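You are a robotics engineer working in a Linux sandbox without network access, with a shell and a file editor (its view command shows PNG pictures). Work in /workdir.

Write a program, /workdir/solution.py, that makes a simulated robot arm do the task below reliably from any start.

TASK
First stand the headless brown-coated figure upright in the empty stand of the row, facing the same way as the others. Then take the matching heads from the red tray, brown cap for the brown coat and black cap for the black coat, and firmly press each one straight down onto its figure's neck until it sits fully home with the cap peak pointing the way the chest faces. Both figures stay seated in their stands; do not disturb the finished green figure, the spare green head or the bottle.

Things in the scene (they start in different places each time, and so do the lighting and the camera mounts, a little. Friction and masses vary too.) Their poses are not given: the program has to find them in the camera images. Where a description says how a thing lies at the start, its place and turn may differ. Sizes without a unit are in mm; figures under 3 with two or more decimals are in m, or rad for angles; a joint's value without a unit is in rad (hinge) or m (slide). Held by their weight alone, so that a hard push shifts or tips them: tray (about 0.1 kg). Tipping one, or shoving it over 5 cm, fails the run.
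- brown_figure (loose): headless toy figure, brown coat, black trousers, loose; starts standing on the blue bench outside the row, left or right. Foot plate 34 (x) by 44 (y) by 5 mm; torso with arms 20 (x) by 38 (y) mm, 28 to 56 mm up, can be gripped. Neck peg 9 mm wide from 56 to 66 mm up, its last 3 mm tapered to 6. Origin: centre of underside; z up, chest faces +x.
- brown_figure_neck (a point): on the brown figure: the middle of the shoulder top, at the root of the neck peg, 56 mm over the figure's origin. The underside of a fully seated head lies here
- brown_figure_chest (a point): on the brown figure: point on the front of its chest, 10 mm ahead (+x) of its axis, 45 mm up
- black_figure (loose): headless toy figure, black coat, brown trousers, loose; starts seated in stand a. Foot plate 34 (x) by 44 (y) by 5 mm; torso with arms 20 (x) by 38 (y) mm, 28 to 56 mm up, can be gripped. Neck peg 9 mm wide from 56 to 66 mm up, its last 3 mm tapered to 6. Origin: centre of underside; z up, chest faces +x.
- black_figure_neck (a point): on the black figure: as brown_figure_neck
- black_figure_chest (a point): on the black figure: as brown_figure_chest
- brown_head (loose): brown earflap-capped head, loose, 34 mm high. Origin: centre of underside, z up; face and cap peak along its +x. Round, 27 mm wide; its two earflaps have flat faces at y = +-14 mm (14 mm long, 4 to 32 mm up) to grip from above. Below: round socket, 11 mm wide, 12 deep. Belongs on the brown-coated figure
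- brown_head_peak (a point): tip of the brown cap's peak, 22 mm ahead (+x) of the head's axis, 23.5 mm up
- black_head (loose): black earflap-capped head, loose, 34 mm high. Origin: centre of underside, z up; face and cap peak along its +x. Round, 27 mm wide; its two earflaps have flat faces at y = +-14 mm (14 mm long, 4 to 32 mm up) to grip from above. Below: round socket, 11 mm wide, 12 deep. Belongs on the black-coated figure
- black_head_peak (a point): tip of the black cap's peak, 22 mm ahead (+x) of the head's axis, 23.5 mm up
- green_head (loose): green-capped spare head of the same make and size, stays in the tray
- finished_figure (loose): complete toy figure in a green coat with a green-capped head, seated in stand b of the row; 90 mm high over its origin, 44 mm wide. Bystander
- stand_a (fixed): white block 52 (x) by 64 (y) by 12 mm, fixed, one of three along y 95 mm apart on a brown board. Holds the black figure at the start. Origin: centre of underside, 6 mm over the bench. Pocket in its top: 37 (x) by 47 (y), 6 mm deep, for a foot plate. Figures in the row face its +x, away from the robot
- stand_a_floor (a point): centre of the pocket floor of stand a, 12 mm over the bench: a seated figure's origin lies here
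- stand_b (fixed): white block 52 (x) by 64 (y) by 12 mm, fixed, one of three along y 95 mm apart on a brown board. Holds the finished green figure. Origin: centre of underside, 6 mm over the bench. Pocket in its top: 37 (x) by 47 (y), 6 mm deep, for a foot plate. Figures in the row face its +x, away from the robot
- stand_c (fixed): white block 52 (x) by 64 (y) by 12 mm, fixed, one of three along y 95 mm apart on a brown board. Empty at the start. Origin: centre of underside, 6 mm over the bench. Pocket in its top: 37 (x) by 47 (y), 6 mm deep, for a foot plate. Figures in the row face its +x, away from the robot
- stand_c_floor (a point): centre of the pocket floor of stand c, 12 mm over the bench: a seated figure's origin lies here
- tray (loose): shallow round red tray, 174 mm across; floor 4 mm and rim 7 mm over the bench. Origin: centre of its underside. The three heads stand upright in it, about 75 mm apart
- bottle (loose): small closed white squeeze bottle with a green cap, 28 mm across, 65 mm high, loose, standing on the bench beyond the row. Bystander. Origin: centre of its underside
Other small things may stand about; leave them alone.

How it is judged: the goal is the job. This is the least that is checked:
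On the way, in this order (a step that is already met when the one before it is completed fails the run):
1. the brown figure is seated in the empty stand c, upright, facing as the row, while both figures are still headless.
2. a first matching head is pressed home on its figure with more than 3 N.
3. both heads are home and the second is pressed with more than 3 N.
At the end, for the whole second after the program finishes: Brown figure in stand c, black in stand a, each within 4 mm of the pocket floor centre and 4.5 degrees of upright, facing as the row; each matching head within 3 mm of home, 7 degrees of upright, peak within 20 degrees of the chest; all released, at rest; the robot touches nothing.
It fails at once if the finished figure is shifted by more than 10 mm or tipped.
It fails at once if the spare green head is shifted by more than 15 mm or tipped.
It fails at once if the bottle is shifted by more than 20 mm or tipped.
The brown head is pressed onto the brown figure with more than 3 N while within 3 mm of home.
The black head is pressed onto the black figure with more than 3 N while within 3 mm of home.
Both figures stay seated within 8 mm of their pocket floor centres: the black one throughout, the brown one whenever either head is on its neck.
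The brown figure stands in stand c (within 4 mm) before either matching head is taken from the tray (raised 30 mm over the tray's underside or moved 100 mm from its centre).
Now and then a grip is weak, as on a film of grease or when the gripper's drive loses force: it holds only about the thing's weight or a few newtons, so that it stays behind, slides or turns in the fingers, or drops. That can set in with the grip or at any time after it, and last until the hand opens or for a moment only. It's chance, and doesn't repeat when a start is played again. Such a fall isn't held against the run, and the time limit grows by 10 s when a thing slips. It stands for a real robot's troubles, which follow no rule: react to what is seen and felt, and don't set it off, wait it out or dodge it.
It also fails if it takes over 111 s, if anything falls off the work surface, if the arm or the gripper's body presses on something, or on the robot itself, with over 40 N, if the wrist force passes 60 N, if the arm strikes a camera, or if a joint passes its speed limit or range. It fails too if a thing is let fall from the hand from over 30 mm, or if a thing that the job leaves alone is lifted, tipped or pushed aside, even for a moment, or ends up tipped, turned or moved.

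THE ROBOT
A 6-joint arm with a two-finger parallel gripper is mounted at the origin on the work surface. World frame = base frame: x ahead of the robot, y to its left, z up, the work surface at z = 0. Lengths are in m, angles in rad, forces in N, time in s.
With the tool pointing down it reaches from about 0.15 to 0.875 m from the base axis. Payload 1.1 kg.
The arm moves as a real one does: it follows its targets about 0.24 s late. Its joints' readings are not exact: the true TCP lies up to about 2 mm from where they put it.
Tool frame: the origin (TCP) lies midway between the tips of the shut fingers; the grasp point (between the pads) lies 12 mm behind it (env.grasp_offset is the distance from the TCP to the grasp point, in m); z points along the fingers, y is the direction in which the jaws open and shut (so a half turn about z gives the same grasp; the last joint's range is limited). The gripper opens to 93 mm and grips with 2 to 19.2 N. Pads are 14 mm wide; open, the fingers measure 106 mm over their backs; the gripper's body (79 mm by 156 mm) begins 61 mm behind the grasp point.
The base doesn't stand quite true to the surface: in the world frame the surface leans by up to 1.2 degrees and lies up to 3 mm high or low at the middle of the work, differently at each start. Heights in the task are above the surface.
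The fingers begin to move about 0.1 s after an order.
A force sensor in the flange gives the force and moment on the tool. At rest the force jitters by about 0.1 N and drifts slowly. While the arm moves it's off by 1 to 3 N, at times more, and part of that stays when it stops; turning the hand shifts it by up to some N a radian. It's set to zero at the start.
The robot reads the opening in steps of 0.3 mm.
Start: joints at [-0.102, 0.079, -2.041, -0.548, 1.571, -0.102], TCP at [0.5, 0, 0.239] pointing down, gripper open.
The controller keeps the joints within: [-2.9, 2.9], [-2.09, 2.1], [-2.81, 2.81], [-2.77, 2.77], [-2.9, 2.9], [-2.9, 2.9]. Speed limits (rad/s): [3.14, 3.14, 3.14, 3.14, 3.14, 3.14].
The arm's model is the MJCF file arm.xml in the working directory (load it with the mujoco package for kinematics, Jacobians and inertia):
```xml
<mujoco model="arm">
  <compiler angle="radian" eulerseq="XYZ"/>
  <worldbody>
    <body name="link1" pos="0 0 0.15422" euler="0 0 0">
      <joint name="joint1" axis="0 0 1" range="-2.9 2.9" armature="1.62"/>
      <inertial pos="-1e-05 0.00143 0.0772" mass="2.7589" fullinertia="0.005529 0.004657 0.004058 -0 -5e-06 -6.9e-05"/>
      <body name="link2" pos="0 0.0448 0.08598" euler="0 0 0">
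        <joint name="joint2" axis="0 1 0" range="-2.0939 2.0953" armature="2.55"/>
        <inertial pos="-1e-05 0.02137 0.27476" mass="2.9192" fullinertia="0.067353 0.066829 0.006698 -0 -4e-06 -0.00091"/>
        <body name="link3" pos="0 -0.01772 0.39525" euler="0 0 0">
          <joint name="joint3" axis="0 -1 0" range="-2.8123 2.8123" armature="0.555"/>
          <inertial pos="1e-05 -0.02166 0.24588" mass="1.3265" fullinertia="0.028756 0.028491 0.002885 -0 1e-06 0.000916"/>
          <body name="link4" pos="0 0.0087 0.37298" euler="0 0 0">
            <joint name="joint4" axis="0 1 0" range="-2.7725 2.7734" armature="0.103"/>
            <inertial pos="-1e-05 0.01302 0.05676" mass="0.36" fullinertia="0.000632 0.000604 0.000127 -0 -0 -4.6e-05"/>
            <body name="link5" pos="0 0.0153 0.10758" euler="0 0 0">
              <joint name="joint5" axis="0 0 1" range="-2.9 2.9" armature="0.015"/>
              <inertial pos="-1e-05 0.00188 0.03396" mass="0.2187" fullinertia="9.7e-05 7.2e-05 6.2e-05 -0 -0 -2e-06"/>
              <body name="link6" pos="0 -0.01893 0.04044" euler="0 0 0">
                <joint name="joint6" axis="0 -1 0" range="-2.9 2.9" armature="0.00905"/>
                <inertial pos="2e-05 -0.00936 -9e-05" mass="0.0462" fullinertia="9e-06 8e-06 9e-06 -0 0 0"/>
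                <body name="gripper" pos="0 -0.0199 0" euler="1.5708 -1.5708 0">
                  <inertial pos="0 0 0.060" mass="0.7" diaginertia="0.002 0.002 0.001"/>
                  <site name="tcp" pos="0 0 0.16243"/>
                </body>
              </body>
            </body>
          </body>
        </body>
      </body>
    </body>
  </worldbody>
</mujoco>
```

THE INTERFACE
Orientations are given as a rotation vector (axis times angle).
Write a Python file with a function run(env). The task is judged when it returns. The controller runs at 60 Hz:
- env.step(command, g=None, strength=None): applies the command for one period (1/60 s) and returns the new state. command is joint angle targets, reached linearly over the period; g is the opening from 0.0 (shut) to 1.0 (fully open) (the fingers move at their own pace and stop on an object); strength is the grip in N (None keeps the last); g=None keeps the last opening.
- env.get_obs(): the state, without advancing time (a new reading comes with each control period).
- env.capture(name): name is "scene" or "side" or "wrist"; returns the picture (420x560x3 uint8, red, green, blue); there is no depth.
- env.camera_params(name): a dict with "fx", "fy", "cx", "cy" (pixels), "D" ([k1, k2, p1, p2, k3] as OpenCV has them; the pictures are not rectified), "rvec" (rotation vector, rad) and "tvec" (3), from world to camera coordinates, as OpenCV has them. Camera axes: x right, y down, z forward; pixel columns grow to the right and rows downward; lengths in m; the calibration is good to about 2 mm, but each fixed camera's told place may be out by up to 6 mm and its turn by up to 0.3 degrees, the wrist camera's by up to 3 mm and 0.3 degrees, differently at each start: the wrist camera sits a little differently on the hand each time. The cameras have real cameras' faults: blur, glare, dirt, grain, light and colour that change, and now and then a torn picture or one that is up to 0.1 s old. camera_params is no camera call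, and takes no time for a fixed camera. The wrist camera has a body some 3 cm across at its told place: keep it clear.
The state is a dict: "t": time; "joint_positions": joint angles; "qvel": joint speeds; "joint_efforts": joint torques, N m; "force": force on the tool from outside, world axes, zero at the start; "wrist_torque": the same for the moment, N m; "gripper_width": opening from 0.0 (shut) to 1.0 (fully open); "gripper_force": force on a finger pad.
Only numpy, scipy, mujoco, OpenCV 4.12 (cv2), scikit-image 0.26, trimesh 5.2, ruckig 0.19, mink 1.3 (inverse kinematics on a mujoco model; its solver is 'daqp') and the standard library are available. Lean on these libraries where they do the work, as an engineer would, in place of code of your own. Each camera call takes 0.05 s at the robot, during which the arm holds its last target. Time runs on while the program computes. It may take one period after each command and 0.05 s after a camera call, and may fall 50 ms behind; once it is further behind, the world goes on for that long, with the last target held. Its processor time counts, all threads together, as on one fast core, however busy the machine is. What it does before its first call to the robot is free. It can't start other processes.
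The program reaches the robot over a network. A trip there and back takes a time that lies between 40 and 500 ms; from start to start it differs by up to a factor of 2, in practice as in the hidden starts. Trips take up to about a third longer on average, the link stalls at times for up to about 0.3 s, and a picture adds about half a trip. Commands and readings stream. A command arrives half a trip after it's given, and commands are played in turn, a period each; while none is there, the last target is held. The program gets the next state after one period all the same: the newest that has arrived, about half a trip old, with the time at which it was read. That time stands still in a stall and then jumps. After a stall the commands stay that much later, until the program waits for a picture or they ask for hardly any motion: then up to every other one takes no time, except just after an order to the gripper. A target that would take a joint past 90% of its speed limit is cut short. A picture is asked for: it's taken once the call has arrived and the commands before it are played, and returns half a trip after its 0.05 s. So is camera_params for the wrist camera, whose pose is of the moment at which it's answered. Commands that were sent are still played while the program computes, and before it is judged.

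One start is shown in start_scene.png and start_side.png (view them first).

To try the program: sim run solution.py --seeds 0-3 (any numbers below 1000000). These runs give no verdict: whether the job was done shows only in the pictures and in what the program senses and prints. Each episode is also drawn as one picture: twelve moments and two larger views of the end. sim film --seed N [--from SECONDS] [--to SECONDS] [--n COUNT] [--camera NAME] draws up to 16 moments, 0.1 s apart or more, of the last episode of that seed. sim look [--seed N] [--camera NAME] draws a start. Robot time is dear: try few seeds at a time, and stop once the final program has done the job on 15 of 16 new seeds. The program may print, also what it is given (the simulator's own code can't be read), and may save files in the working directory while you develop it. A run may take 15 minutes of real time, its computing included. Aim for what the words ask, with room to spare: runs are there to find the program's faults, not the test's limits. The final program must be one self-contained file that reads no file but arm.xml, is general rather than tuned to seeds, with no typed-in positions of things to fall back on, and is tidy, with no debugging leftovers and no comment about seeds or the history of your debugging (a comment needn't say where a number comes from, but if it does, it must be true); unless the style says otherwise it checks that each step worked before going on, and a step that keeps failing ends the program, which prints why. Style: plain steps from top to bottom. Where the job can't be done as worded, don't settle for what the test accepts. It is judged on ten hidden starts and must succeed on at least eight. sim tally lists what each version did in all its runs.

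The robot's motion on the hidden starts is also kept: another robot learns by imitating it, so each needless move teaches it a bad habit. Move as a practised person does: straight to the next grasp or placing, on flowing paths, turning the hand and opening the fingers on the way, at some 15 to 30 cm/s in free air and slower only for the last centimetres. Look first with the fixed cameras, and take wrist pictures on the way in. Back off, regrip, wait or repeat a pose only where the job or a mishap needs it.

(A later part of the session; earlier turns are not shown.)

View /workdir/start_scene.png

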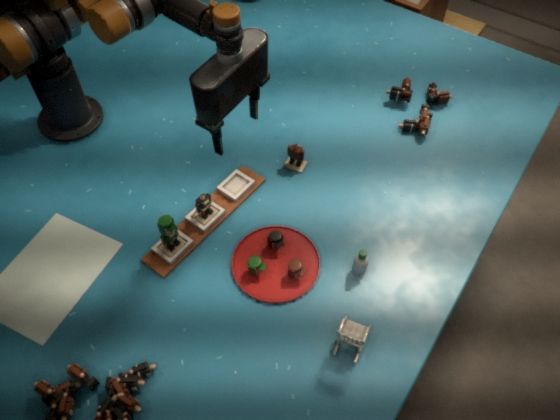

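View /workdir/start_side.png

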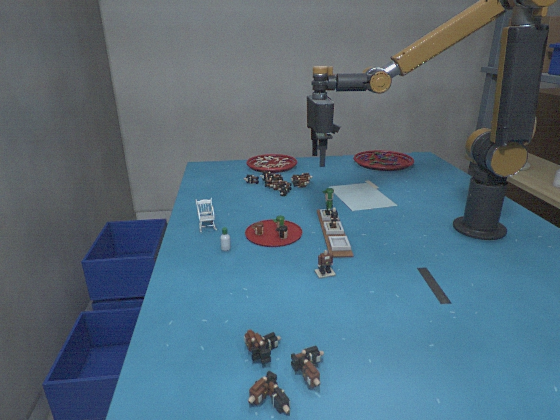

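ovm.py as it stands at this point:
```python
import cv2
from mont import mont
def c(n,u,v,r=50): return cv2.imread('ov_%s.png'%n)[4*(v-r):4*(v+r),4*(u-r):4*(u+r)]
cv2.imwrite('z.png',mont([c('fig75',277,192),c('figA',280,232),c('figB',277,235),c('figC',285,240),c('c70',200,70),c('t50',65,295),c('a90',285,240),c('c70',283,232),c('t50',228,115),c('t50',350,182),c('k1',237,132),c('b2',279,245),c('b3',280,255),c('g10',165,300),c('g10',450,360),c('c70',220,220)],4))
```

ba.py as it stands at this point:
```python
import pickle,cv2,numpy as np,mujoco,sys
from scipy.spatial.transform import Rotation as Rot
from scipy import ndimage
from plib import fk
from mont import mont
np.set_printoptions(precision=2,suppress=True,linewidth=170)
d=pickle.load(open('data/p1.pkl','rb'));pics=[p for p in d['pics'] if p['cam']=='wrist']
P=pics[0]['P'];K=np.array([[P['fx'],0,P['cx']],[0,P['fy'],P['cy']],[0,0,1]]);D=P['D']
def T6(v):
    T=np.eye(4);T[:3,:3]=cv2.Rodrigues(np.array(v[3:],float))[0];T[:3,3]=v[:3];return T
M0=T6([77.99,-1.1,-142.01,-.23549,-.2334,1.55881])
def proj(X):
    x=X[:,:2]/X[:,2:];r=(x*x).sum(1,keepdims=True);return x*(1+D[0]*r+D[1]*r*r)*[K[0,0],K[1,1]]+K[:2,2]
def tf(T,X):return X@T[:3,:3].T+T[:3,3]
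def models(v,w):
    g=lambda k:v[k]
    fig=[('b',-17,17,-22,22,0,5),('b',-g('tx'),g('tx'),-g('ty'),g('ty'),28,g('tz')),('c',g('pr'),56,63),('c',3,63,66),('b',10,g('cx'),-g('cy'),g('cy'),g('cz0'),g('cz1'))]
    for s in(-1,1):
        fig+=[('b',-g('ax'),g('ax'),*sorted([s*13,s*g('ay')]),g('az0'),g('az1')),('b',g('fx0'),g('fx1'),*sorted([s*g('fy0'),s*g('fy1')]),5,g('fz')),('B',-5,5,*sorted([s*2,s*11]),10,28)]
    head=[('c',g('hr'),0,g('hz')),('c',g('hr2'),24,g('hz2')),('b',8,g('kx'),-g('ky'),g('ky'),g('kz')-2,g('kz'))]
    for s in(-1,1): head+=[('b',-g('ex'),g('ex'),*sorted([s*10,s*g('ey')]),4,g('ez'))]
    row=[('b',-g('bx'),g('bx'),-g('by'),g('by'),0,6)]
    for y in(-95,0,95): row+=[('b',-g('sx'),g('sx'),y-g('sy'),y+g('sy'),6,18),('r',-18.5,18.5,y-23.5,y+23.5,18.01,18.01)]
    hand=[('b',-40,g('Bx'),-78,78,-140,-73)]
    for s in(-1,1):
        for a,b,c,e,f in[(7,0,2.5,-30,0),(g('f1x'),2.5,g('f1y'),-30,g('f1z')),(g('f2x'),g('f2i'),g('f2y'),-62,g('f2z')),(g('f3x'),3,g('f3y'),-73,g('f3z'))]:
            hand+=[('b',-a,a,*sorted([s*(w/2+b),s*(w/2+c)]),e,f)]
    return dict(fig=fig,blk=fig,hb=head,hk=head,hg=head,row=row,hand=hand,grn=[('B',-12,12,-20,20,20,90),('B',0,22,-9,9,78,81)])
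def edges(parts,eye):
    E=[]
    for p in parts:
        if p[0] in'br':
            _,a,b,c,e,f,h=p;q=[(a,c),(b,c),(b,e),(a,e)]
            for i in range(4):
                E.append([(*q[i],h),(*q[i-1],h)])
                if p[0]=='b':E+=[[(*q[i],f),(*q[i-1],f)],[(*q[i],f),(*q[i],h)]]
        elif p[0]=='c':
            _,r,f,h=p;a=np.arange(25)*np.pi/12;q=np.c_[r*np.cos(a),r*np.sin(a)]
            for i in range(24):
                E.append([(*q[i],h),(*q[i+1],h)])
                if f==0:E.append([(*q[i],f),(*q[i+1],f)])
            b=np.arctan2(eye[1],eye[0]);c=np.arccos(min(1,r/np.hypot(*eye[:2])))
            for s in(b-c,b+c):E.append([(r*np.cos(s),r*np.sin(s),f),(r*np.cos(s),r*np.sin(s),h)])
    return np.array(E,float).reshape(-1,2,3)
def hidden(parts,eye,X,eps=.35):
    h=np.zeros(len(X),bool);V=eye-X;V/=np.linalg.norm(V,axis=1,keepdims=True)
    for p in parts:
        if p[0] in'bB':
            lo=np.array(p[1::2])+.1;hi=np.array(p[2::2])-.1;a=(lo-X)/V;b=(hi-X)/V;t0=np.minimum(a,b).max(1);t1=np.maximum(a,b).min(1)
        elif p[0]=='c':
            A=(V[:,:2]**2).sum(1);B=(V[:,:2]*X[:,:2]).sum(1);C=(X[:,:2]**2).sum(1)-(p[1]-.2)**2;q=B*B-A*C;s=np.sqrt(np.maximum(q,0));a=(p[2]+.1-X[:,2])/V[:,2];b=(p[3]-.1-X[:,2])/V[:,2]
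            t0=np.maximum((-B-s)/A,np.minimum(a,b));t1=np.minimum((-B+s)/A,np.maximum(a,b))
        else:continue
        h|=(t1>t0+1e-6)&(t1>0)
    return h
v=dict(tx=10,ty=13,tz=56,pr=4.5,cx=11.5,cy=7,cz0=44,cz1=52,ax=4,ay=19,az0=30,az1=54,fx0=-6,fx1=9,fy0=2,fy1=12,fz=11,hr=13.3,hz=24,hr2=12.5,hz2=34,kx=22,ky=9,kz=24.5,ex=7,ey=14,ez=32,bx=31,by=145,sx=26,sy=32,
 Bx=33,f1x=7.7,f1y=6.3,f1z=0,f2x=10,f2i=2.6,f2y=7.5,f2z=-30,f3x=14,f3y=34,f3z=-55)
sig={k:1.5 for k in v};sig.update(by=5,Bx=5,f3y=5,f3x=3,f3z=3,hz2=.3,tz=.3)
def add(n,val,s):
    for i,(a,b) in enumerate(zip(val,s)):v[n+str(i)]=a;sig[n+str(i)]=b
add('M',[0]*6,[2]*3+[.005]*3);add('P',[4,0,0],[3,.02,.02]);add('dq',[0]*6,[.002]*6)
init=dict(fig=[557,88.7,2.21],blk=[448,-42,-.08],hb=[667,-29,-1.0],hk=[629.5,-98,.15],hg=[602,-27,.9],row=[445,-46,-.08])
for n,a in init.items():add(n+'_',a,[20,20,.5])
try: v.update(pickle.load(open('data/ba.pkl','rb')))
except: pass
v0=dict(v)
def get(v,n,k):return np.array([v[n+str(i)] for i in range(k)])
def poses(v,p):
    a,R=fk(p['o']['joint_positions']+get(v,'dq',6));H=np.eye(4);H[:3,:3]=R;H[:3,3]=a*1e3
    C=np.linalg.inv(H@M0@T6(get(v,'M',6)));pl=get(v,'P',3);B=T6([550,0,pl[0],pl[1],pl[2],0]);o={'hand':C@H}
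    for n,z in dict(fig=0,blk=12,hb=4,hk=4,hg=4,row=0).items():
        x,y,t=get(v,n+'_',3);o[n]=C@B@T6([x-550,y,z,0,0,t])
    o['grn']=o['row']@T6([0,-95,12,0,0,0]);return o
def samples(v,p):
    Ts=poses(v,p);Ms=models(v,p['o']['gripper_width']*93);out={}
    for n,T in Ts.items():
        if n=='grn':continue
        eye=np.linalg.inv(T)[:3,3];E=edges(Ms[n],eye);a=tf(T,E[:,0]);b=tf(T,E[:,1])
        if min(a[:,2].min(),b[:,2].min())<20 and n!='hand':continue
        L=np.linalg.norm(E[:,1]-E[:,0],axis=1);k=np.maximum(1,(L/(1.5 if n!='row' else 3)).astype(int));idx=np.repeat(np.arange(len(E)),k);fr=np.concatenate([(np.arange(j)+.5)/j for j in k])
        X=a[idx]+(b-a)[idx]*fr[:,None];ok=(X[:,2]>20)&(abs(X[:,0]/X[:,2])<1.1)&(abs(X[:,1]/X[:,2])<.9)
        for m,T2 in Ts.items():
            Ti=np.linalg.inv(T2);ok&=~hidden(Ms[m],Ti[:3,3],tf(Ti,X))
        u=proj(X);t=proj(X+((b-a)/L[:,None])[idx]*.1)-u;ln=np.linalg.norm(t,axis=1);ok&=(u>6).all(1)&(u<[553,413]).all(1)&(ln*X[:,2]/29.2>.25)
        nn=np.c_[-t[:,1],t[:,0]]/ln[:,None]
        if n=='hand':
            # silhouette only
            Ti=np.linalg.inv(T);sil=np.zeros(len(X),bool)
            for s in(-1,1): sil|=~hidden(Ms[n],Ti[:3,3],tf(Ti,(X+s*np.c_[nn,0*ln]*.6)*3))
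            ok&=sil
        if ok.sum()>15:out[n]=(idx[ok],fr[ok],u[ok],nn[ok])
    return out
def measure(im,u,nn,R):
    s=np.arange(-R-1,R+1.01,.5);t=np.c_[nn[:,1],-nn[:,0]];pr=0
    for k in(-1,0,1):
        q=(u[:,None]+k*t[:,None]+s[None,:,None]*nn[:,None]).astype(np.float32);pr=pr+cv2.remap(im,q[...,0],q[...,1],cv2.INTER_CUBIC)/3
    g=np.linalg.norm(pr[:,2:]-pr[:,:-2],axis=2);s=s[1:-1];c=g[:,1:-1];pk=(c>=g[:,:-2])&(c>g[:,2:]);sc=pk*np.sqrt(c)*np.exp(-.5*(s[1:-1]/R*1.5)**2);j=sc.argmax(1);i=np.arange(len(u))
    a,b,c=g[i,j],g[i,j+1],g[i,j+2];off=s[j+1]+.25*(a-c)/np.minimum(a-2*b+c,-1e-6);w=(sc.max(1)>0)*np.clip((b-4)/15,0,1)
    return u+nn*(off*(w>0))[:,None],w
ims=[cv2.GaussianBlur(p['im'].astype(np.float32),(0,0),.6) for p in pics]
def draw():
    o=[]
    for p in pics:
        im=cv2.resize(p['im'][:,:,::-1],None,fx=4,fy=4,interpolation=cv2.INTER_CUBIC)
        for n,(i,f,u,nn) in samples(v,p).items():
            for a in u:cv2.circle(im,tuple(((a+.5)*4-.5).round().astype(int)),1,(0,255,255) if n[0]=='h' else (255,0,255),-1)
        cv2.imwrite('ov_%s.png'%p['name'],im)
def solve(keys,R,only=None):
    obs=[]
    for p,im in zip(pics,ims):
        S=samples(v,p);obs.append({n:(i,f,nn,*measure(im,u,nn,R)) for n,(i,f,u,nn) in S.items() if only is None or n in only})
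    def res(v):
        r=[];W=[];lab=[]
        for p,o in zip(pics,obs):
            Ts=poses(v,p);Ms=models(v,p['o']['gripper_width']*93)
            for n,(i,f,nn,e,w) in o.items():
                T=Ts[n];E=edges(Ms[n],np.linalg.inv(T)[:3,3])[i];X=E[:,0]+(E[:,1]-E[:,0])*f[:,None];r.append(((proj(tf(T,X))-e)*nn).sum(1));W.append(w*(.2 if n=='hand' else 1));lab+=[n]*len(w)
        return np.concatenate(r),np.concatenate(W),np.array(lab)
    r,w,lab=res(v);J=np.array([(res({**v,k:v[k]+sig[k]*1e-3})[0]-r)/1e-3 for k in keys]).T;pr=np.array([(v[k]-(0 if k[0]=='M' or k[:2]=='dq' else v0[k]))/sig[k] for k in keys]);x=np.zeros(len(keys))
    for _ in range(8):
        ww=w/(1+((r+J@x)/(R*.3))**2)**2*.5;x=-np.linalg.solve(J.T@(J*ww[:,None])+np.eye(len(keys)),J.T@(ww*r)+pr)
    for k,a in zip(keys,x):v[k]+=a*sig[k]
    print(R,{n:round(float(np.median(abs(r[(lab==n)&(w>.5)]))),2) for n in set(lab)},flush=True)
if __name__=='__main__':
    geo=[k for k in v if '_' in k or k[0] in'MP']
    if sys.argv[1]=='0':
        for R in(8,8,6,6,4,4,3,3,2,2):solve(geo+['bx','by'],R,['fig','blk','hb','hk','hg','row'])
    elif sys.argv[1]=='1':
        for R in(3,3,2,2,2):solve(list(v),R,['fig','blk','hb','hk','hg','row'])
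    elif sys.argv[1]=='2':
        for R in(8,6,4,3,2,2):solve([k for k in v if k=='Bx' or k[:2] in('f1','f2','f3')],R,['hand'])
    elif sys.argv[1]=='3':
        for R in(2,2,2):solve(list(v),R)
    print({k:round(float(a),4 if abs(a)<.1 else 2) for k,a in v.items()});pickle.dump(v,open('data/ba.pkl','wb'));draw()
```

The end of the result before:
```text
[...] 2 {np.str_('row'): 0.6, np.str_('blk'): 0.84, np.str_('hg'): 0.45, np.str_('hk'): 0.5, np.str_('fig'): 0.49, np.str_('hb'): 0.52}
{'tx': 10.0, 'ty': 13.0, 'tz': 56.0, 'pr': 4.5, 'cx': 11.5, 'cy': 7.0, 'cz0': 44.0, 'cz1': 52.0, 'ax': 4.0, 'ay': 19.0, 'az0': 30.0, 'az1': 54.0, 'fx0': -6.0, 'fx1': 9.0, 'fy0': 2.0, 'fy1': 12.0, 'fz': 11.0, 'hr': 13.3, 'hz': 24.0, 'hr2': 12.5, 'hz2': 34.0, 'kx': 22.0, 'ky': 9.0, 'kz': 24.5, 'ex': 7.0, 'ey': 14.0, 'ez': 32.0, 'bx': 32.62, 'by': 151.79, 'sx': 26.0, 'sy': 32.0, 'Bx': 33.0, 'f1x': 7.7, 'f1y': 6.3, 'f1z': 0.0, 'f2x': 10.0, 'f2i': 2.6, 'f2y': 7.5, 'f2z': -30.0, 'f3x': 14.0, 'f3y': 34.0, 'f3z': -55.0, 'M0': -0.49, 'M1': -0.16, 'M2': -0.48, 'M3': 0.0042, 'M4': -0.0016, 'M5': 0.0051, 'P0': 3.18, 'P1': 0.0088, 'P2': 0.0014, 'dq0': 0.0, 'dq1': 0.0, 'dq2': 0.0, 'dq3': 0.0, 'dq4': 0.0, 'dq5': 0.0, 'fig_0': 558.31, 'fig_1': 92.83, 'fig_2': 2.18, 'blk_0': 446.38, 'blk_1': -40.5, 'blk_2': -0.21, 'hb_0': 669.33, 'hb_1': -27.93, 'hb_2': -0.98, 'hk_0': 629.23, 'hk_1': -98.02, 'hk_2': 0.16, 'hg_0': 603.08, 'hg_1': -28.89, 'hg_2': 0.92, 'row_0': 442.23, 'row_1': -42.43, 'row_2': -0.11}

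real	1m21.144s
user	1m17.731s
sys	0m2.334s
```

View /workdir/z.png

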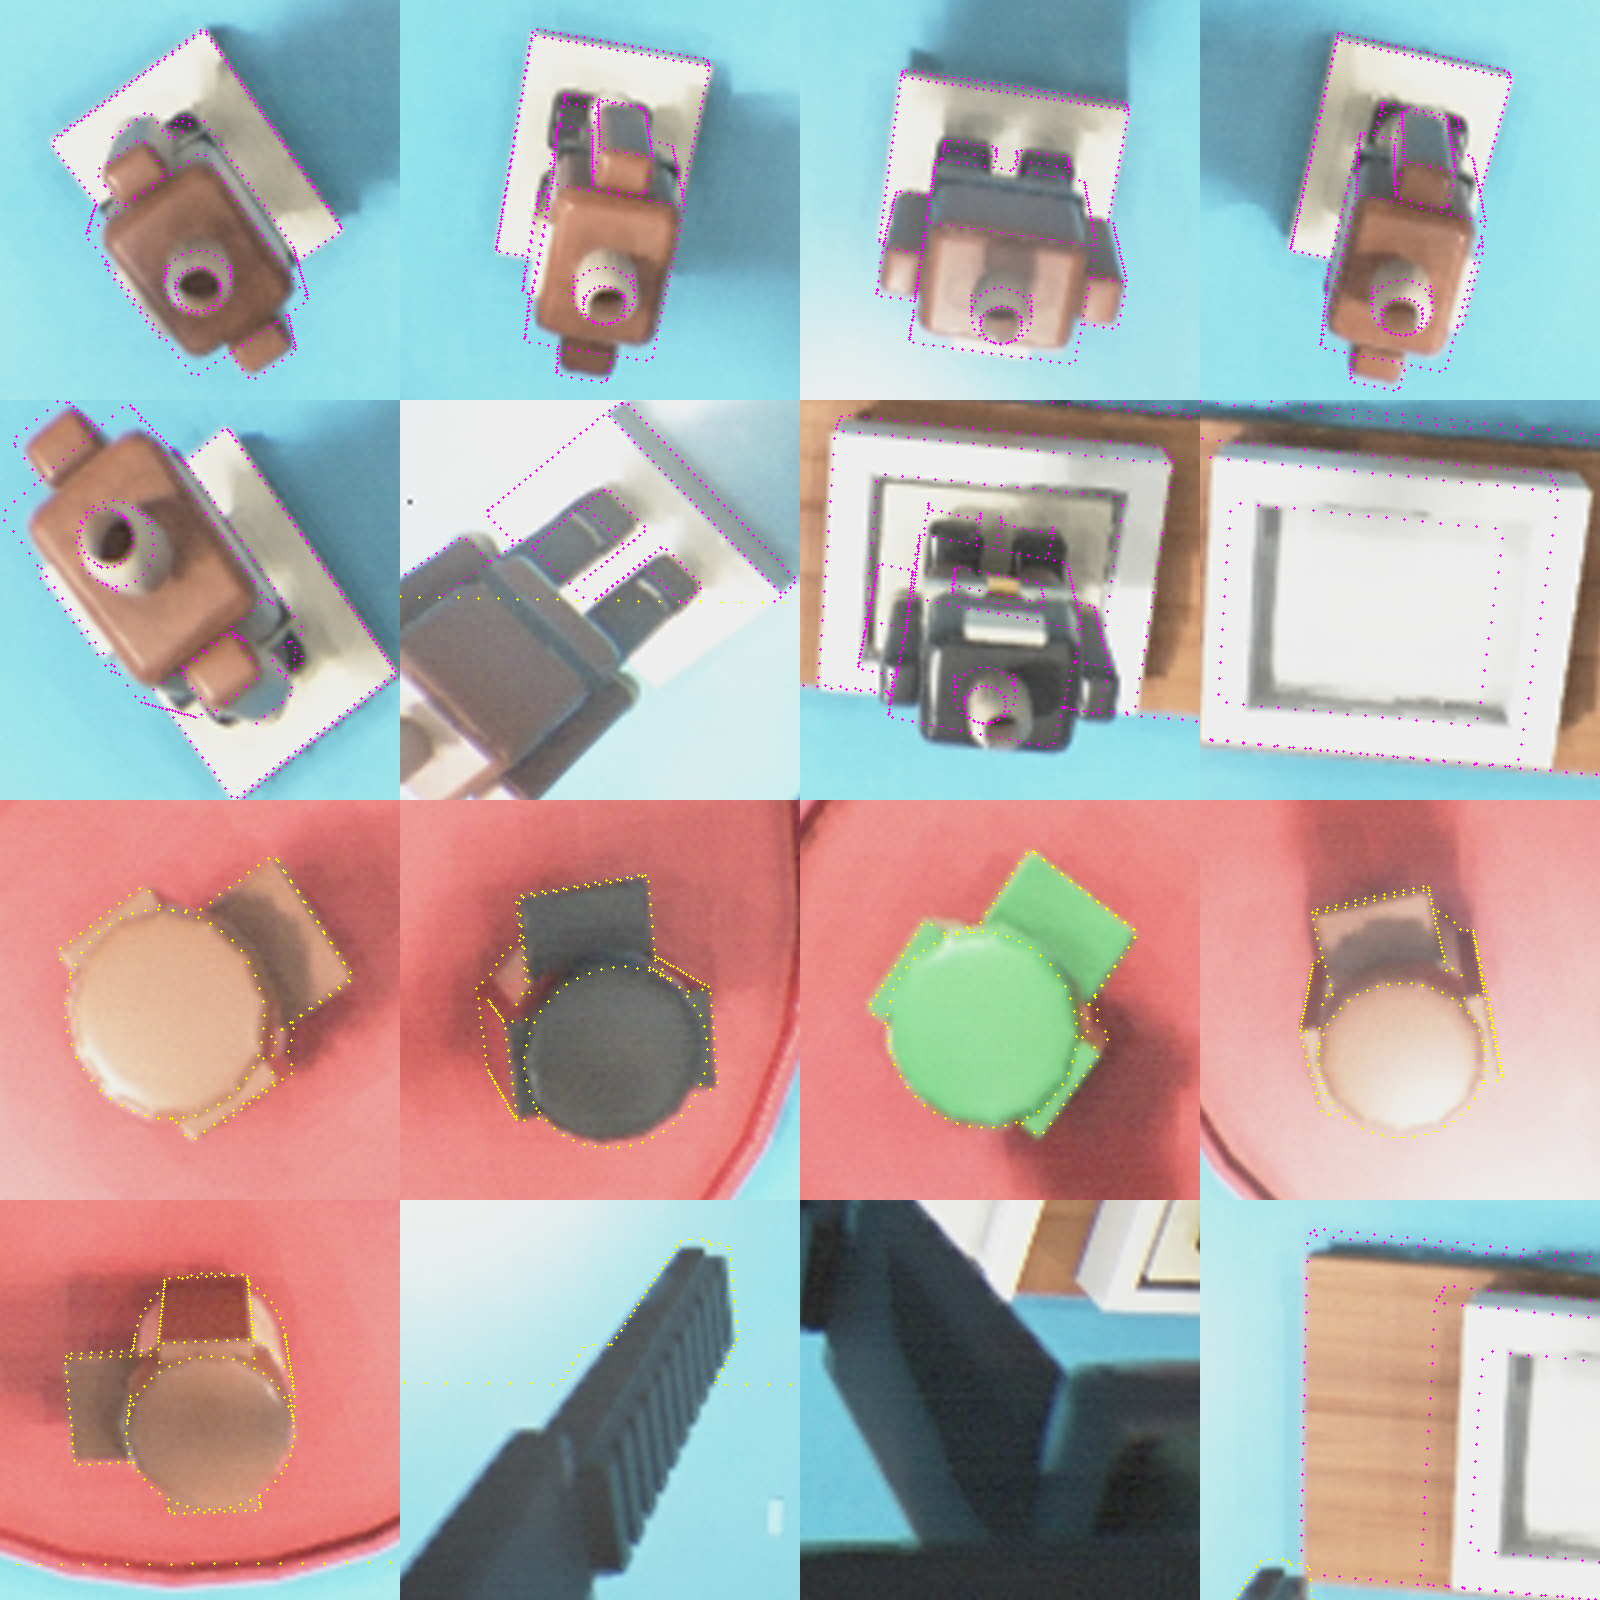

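```bash
cd /workdir; python - <<'E'
s=open('ba.py').read()
s=s.replace("""    for y in(-95,0,95): row+=[('b',-g('sx'),g('sx'),y-g('sy'),y+g('sy'),6,18),('r',-18.5,18.5,y-23.5,y+23.5,18.01,18.01)]
    hand=[('b',-40,g('Bx'),-78,78,-140,-73)]""","""    st=[('b',-g('sx'),g('sx'),-g('sy'),g('sy'),6,18),('r',-18.5,18.5,-23.5,23.5,18.01,18.01)]
    hand=[('B',-40,22,-78,78,-140,-93)]""")
s=s.replace("(7,0,2.5,-30,0),(g('f1x'),2.5,g('f1y'),-30,g('f1z')),(g('f2x'),g('f2i'),g('f2y'),-62,g('f2z')),(g('f3x'),3,g('f3y'),-73,g('f3z'))","(g('f1p'),g('f1i'),2.5,-45,g('f1pz')),(g('f1x'),2.5,g('f1y'),-46,g('f1z')),(g('f2x'),g('f2i'),g('f2y'),-85,g('f2z')),(g('f3x'),3,g('f3y'),-90,g('f3z'))")
s=s.replace("f1x=7.7,f1y=6.3,f1z=0,f2x=10,f2i=2.6,f2y=7.5,f2z=-30,f3x=14,f3y=34,f3z=-55","f1p=7,f1i=0,f1pz=-2,f1x=7.7,f1y=6.3,f1z=-2,f2x=9,f2i=2.6,f2y=7,f2z=-45,f3x=12,f3y=27,f3z=-71")
s=s.replace("row=row,hand","row=row,sa=st,sb=st,sc=st,hand").replace("hg=4,row=0)","hg=4,row=0,sa=0,sb=0,sc=0)").replace("o['row']@T6([0,-95,12","o['sb']@T6([0,0,12")
s=s.replace("fig=[557,88.7,2.21],blk=[448,-42,-.08]","fig=[558.3,92.8,2.18],sa=[442.5,-42,-.1],sb=[433,-137,-.1],sc=[452,48,-.1],blk=[442.5,-42,-.1]").replace("row=[445,-46,-.08]","row=[442,-44,-.1]").replace("'hg','row']","'hg','row','sa','sb','sc']").replace("by=145","by=150").replace("tx=10,ty=13,tz=56","tx=9.5,ty=12.5,tz=55.5")
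s=s.replace("(8,8,6,6,4,4,3,3,2,2)","(6,6,4,4,3,2)").replace("{n:round","{str(n):round")
open('ba.py','w').write(s)
E
rm data/ba.pkl; export OMP_NUM_THREADS=1; for i in 0 1 2 3; do python ba.py $i 2>&1 | tail -2; done; python ovm.py
```

View /workdir/z.png

```text
2 {'hg': 0.5, 'sb': 0.34, 'hk': 0.55, 'sa': 0.37, 'sc': 0.38, 'hb': 0.54, 'fig': 0.54, 'row': 0.48, 'blk': 0.77}
{'tx': 9.5, 'ty': 12.5, 'tz': 55.5, 'pr': 4.5, 'cx': 11.5, 'cy': 7.0, 'cz0': 44.0, 'cz1': 52.0, 'ax': 4.0, 'ay': 19.0, 'az0': 30.0, 'az1': 54.0, 'fx0': -6.0, 'fx1': 9.0, 'fy0': 2.0, 'fy1': 12.0, 'fz': 11.0, 'hr': 13.3, 'hz': 24.0, 'hr2': 12.5, 'hz2': 34.0, 'kx': 22.0, 'ky': 9.0, 'kz': 24.5, 'ex': 7.0, 'ey': 14.0, 'ez': 32.0, 'bx': 31.67, 'by': 154.06, 'sx': 26.0, 'sy': 32.0, 'Bx': 33.0, 'f1p': 7.0, 'f1i': 0.0, 'f1pz': -2.0, 'f1x': 7.7, 'f1y': 6.3, 'f1z': -2.0, 'f2x': 9.0, 'f2i': 2.6, 'f2y': 7.0, 'f2z': -45.0, 'f3x': 12.0, 'f3y': 27.0, 'f3z': -71.0, 'M0': -0.57, 'M1': -0.33, 'M2': -0.61, 'M3': 0.0029, 'M4': -0.0013, 'M5': 0.0048, 'P0': 3.4, 'P1': 0.011, 'P2': 0.0071, 'dq0': 0.0, 'dq1': 0.0, 'dq2': 0.0, 'dq3': 0.0, 'dq4': 0.0, 'dq5': 0.0, 'fig_0': 558.12, 'fig_1': 92.82, 'fig_2': 2.19, 'sa_0': 441.75, 'sa_1': -42.33, 'sa_2': -0.0969, 'sb_0': 434.43, 'sb_1': -137.05, 'sb_2': -0.0963, 'sc_0': 452.31, 'sc_1': 46.45, 'sc_2': -0.0949, 'blk_0': 441.89, 'blk_1': -43.16, 'blk_2': -0.11, 'hb_0': 669.19, 'hb_1': -27.89, 'hb_2': -0.98, 'hk_0': 629.09, 'hk_1': -98.0, 'hk_2': 0.16, 'hg_0': 602.86, 'hg_1': -28.84, 'hg_2': 0.92, 'row_0': 441.69, 'row_1': -44.44, 'row_2': -0.0955}
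2 {'row': 0.39, 'fig': 0.45, 'hg': 0.41, 'sb': 0.33, 'blk': 0.46, 'sa': 0.37, 'sc': 0.26, 'hb': 0.48, 'hk': 0.43}
{'tx': 9.06, 'ty': 11.57, 'tz': 54.71, 'pr': 4.58, 'cx': 11.71, 'cy': 6.3, 'cz0': 41.44, 'cz1': 51.95, 'ax': 4.0, 'ay': 18.29, 'az0': 29.23, 'az1': 53.57, 'fx0': -6.81, 'fx1': 10.71, 'fy0': 3.06, 'fy1': 12.89, 'fz': 11.56, 'hr': 11.92, 'hz': 22.24, 'hr2': 12.26, 'hz2': 33.57, 'kx': 21.88, 'ky': 8.87, 'kz': 25.34, 'ex': 6.9, 'ey': 13.89, 'ez': 32.33, 'bx': 31.7, 'by': 154.54, 'sx': 26.3, 'sy': 32.21, 'Bx': 33.0, 'f1p': 7.0, 'f1i': 0.0, 'f1pz': -2.0, 'f1x': 7.7, 'f1y': 6.3, 'f1z': -2.0, 'f2x': 9.0, 'f2i': 2.6, 'f2y': 7.0, 'f2z': -45.0, 'f3x': 12.0, 'f3y': 27.0, 'f3z': -71.0, 'M0': -1.24, 'M1': -0.96, 'M2': -0.28, 'M3': 0.0005, 'M4': 0.0021, 'M5': 0.0035, 'P0': 3.57, 'P1': 0.0122, 'P2': 0.0039, 'dq0': -0.0, 'dq1': -0.0005, 'dq2': 0.0004, 'dq3': -0.0037, 'dq4': 0.0032, 'dq5': 0.0003, 'fig_0': 559.42, 'fig_1': 93.74, 'fig_2': 2.19, 'sa_0': 442.87, 'sa_1': -41.97, 'sa_2': -0.0968, 'sb_0': 435.61, 'sb_1': -137.1, 'sb_2': -0.0966, 'sc_0': 453.33, 'sc_1': 47.12, 'sc_2': -0.0944, 'blk_0': 443.05, 'blk_1': -42.24, 'blk_2': -0.12, 'hb_0': 670.51, 'hb_1': -27.25, 'hb_2': -0.97, 'hk_0': 630.65, 'hk_1': -97.42, 'hk_2': 0.16, 'hg_0': 604.24, 'hg_1': -28.17, 'hg_2': 0.92, 'row_0': 442.99, 'row_1': -44.22, 'row_2': -0.0938}
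2 {'hand': nan}
{'tx': 9.06, 'ty': 11.57, 'tz': 54.71, 'pr': 4.58, 'cx': 11.71, 'cy': 6.3, 'cz0': 41.44, 'cz1': 51.95, 'ax': 4.0, 'ay': 18.29, 'az0': 29.23, 'az1': 53.57, 'fx0': -6.81, 'fx1': 10.71, 'fy0': 3.06, 'fy1': 12.89, 'fz': 11.56, 'hr': 11.92, 'hz': 22.24, 'hr2': 12.26, 'hz2': 33.57, 'kx': 21.88, 'ky': 8.87, 'kz': 25.34, 'ex': 6.9, 'ey': 13.89, 'ez': 32.33, 'bx': 31.7, 'by': 154.54, 'sx': 26.3, 'sy': 32.21, 'Bx': 33.0, 'f1p': 6.37, 'f1i': -0.0303, 'f1pz': -1.96, 'f1x': 7.5, 'f1y': 6.86, 'f1z': -2.12, 'f2x': 10.06, 'f2i': 2.85, 'f2y': 9.16, 'f2z': -46.57, 'f3x': 11.84, 'f3y': 28.33, 'f3z': -71.07, 'M0': -1.24, 'M1': -0.96, 'M2': -0.28, 'M3': 0.0005, 'M4': 0.0021, 'M5': 0.0035, 'P0': 3.57, 'P1': 0.0122, 'P2': 0.0039, 'dq0': -0.0, 'dq1': -0.0005, 'dq2': 0.0004, 'dq3': -0.0037, 'dq4': 0.0032, 'dq5': 0.0003, 'fig_0': 559.42, 'fig_1': 93.74, 'fig_2': 2.19, 'sa_0': 442.87, 'sa_1': -41.97, 'sa_2': -0.0968, 'sb_0': 435.61, 'sb_1': -137.1, 'sb_2': -0.0966, 'sc_0': 453.33, 'sc_1': 47.12, 'sc_2': -0.0944, 'blk_0': 443.05, 'blk_1': -42.24, 'blk_2': -0.12, 'hb_0': 670.51, 'hb_1': -27.25, 'hb_2': -0.97, 'hk_0': 630.65, 'hk_1': -97.42, 'hk_2': 0.16, 'hg_0': 604.24, 'hg_1': -28.17, 'hg_2': 0.92, 'row_0': 442.99, 'row_1': -44.22, 'row_2': -0.0938}
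2 {'sb': 0.34, 'hb': 0.47, 'hg': 0.39, 'sc': 0.27, 'hand': nan, 'blk': 0.46, 'sa': 0.37, 'row': 0.39, 'fig': 0.45, 'hk': 0.43}
{'tx': 9.13, 'ty': 11.65, 'tz': 54.28, 'pr': 4.55, 'cx': 11.62, 'cy': 6.23, 'cz0': 40.77, 'cz1': 51.76, 'ax': 4.01, 'ay': 18.29, 'az0': 29.07, 'az1': 53.35, 'fx0': -6.79, 'fx1': 10.79, 'fy0': 3.08, 'fy1': 12.88, 'fz': 11.45, 'hr': 11.84, 'hz': 21.68, 'hr2': 12.27, 'hz2': 33.21, 'kx': 21.89, 'ky': 8.87, 'kz': 25.02, 'ex': 6.91, 'ey': 13.88, 'ez': 32.02, 'bx': 31.73, 'by': 154.53, 'sx': 26.32, 'sy': 32.2, 'Bx': 33.0, 'f1p': 6.29, 'f1i': -0.0901, 'f1pz': -1.7, 'f1x': 7.46, 'f1y': 6.9, 'f1z': -1.9, 'f2x': 10.03, 'f2i': 2.87, 'f2y': 9.19, 'f2z': -46.3, 'f3x': 11.79, 'f3y': 28.53, 'f3z': -70.77, 'M0': -1.22, 'M1': -0.97, 'M2': 0.0765, 'M3': 0.0008, 'M4': 0.0021, 'M5': 0.0021, 'P0': 3.37, 'P1': 0.0121, 'P2': 0.0018, 'dq0': -0.0, 'dq1': -0.0004, 'dq2': 0.0006, 'dq3': -0.0034, 'dq4': 0.0031, 'dq5': 0.0017, 'fig_0': 559.51, 'fig_1': 93.69, 'fig_2': 2.19, 'sa_0': 442.9, 'sa_1': -41.99, 'sa_2': -0.0968, 'sb_0': 435.65, 'sb_1': -137.12, 'sb_2': -0.0966, 'sc_0': 453.37, 'sc_1': 47.08, 'sc_2': -0.0944, 'blk_0': 443.06, 'blk_1': -42.33, 'blk_2': -0.12, 'hb_0': 670.54, 'hb_1': -27.31, 'hb_2': -0.97, 'hk_0': 630.74, 'hk_1': -97.43, 'hk_2': 0.16, 'hg_0': 604.3, 'hg_1': -28.21, 'hg_2': 0.92, 'row_0': 443.0, 'row_1': -44.24, 'row_2': -0.0939}
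```

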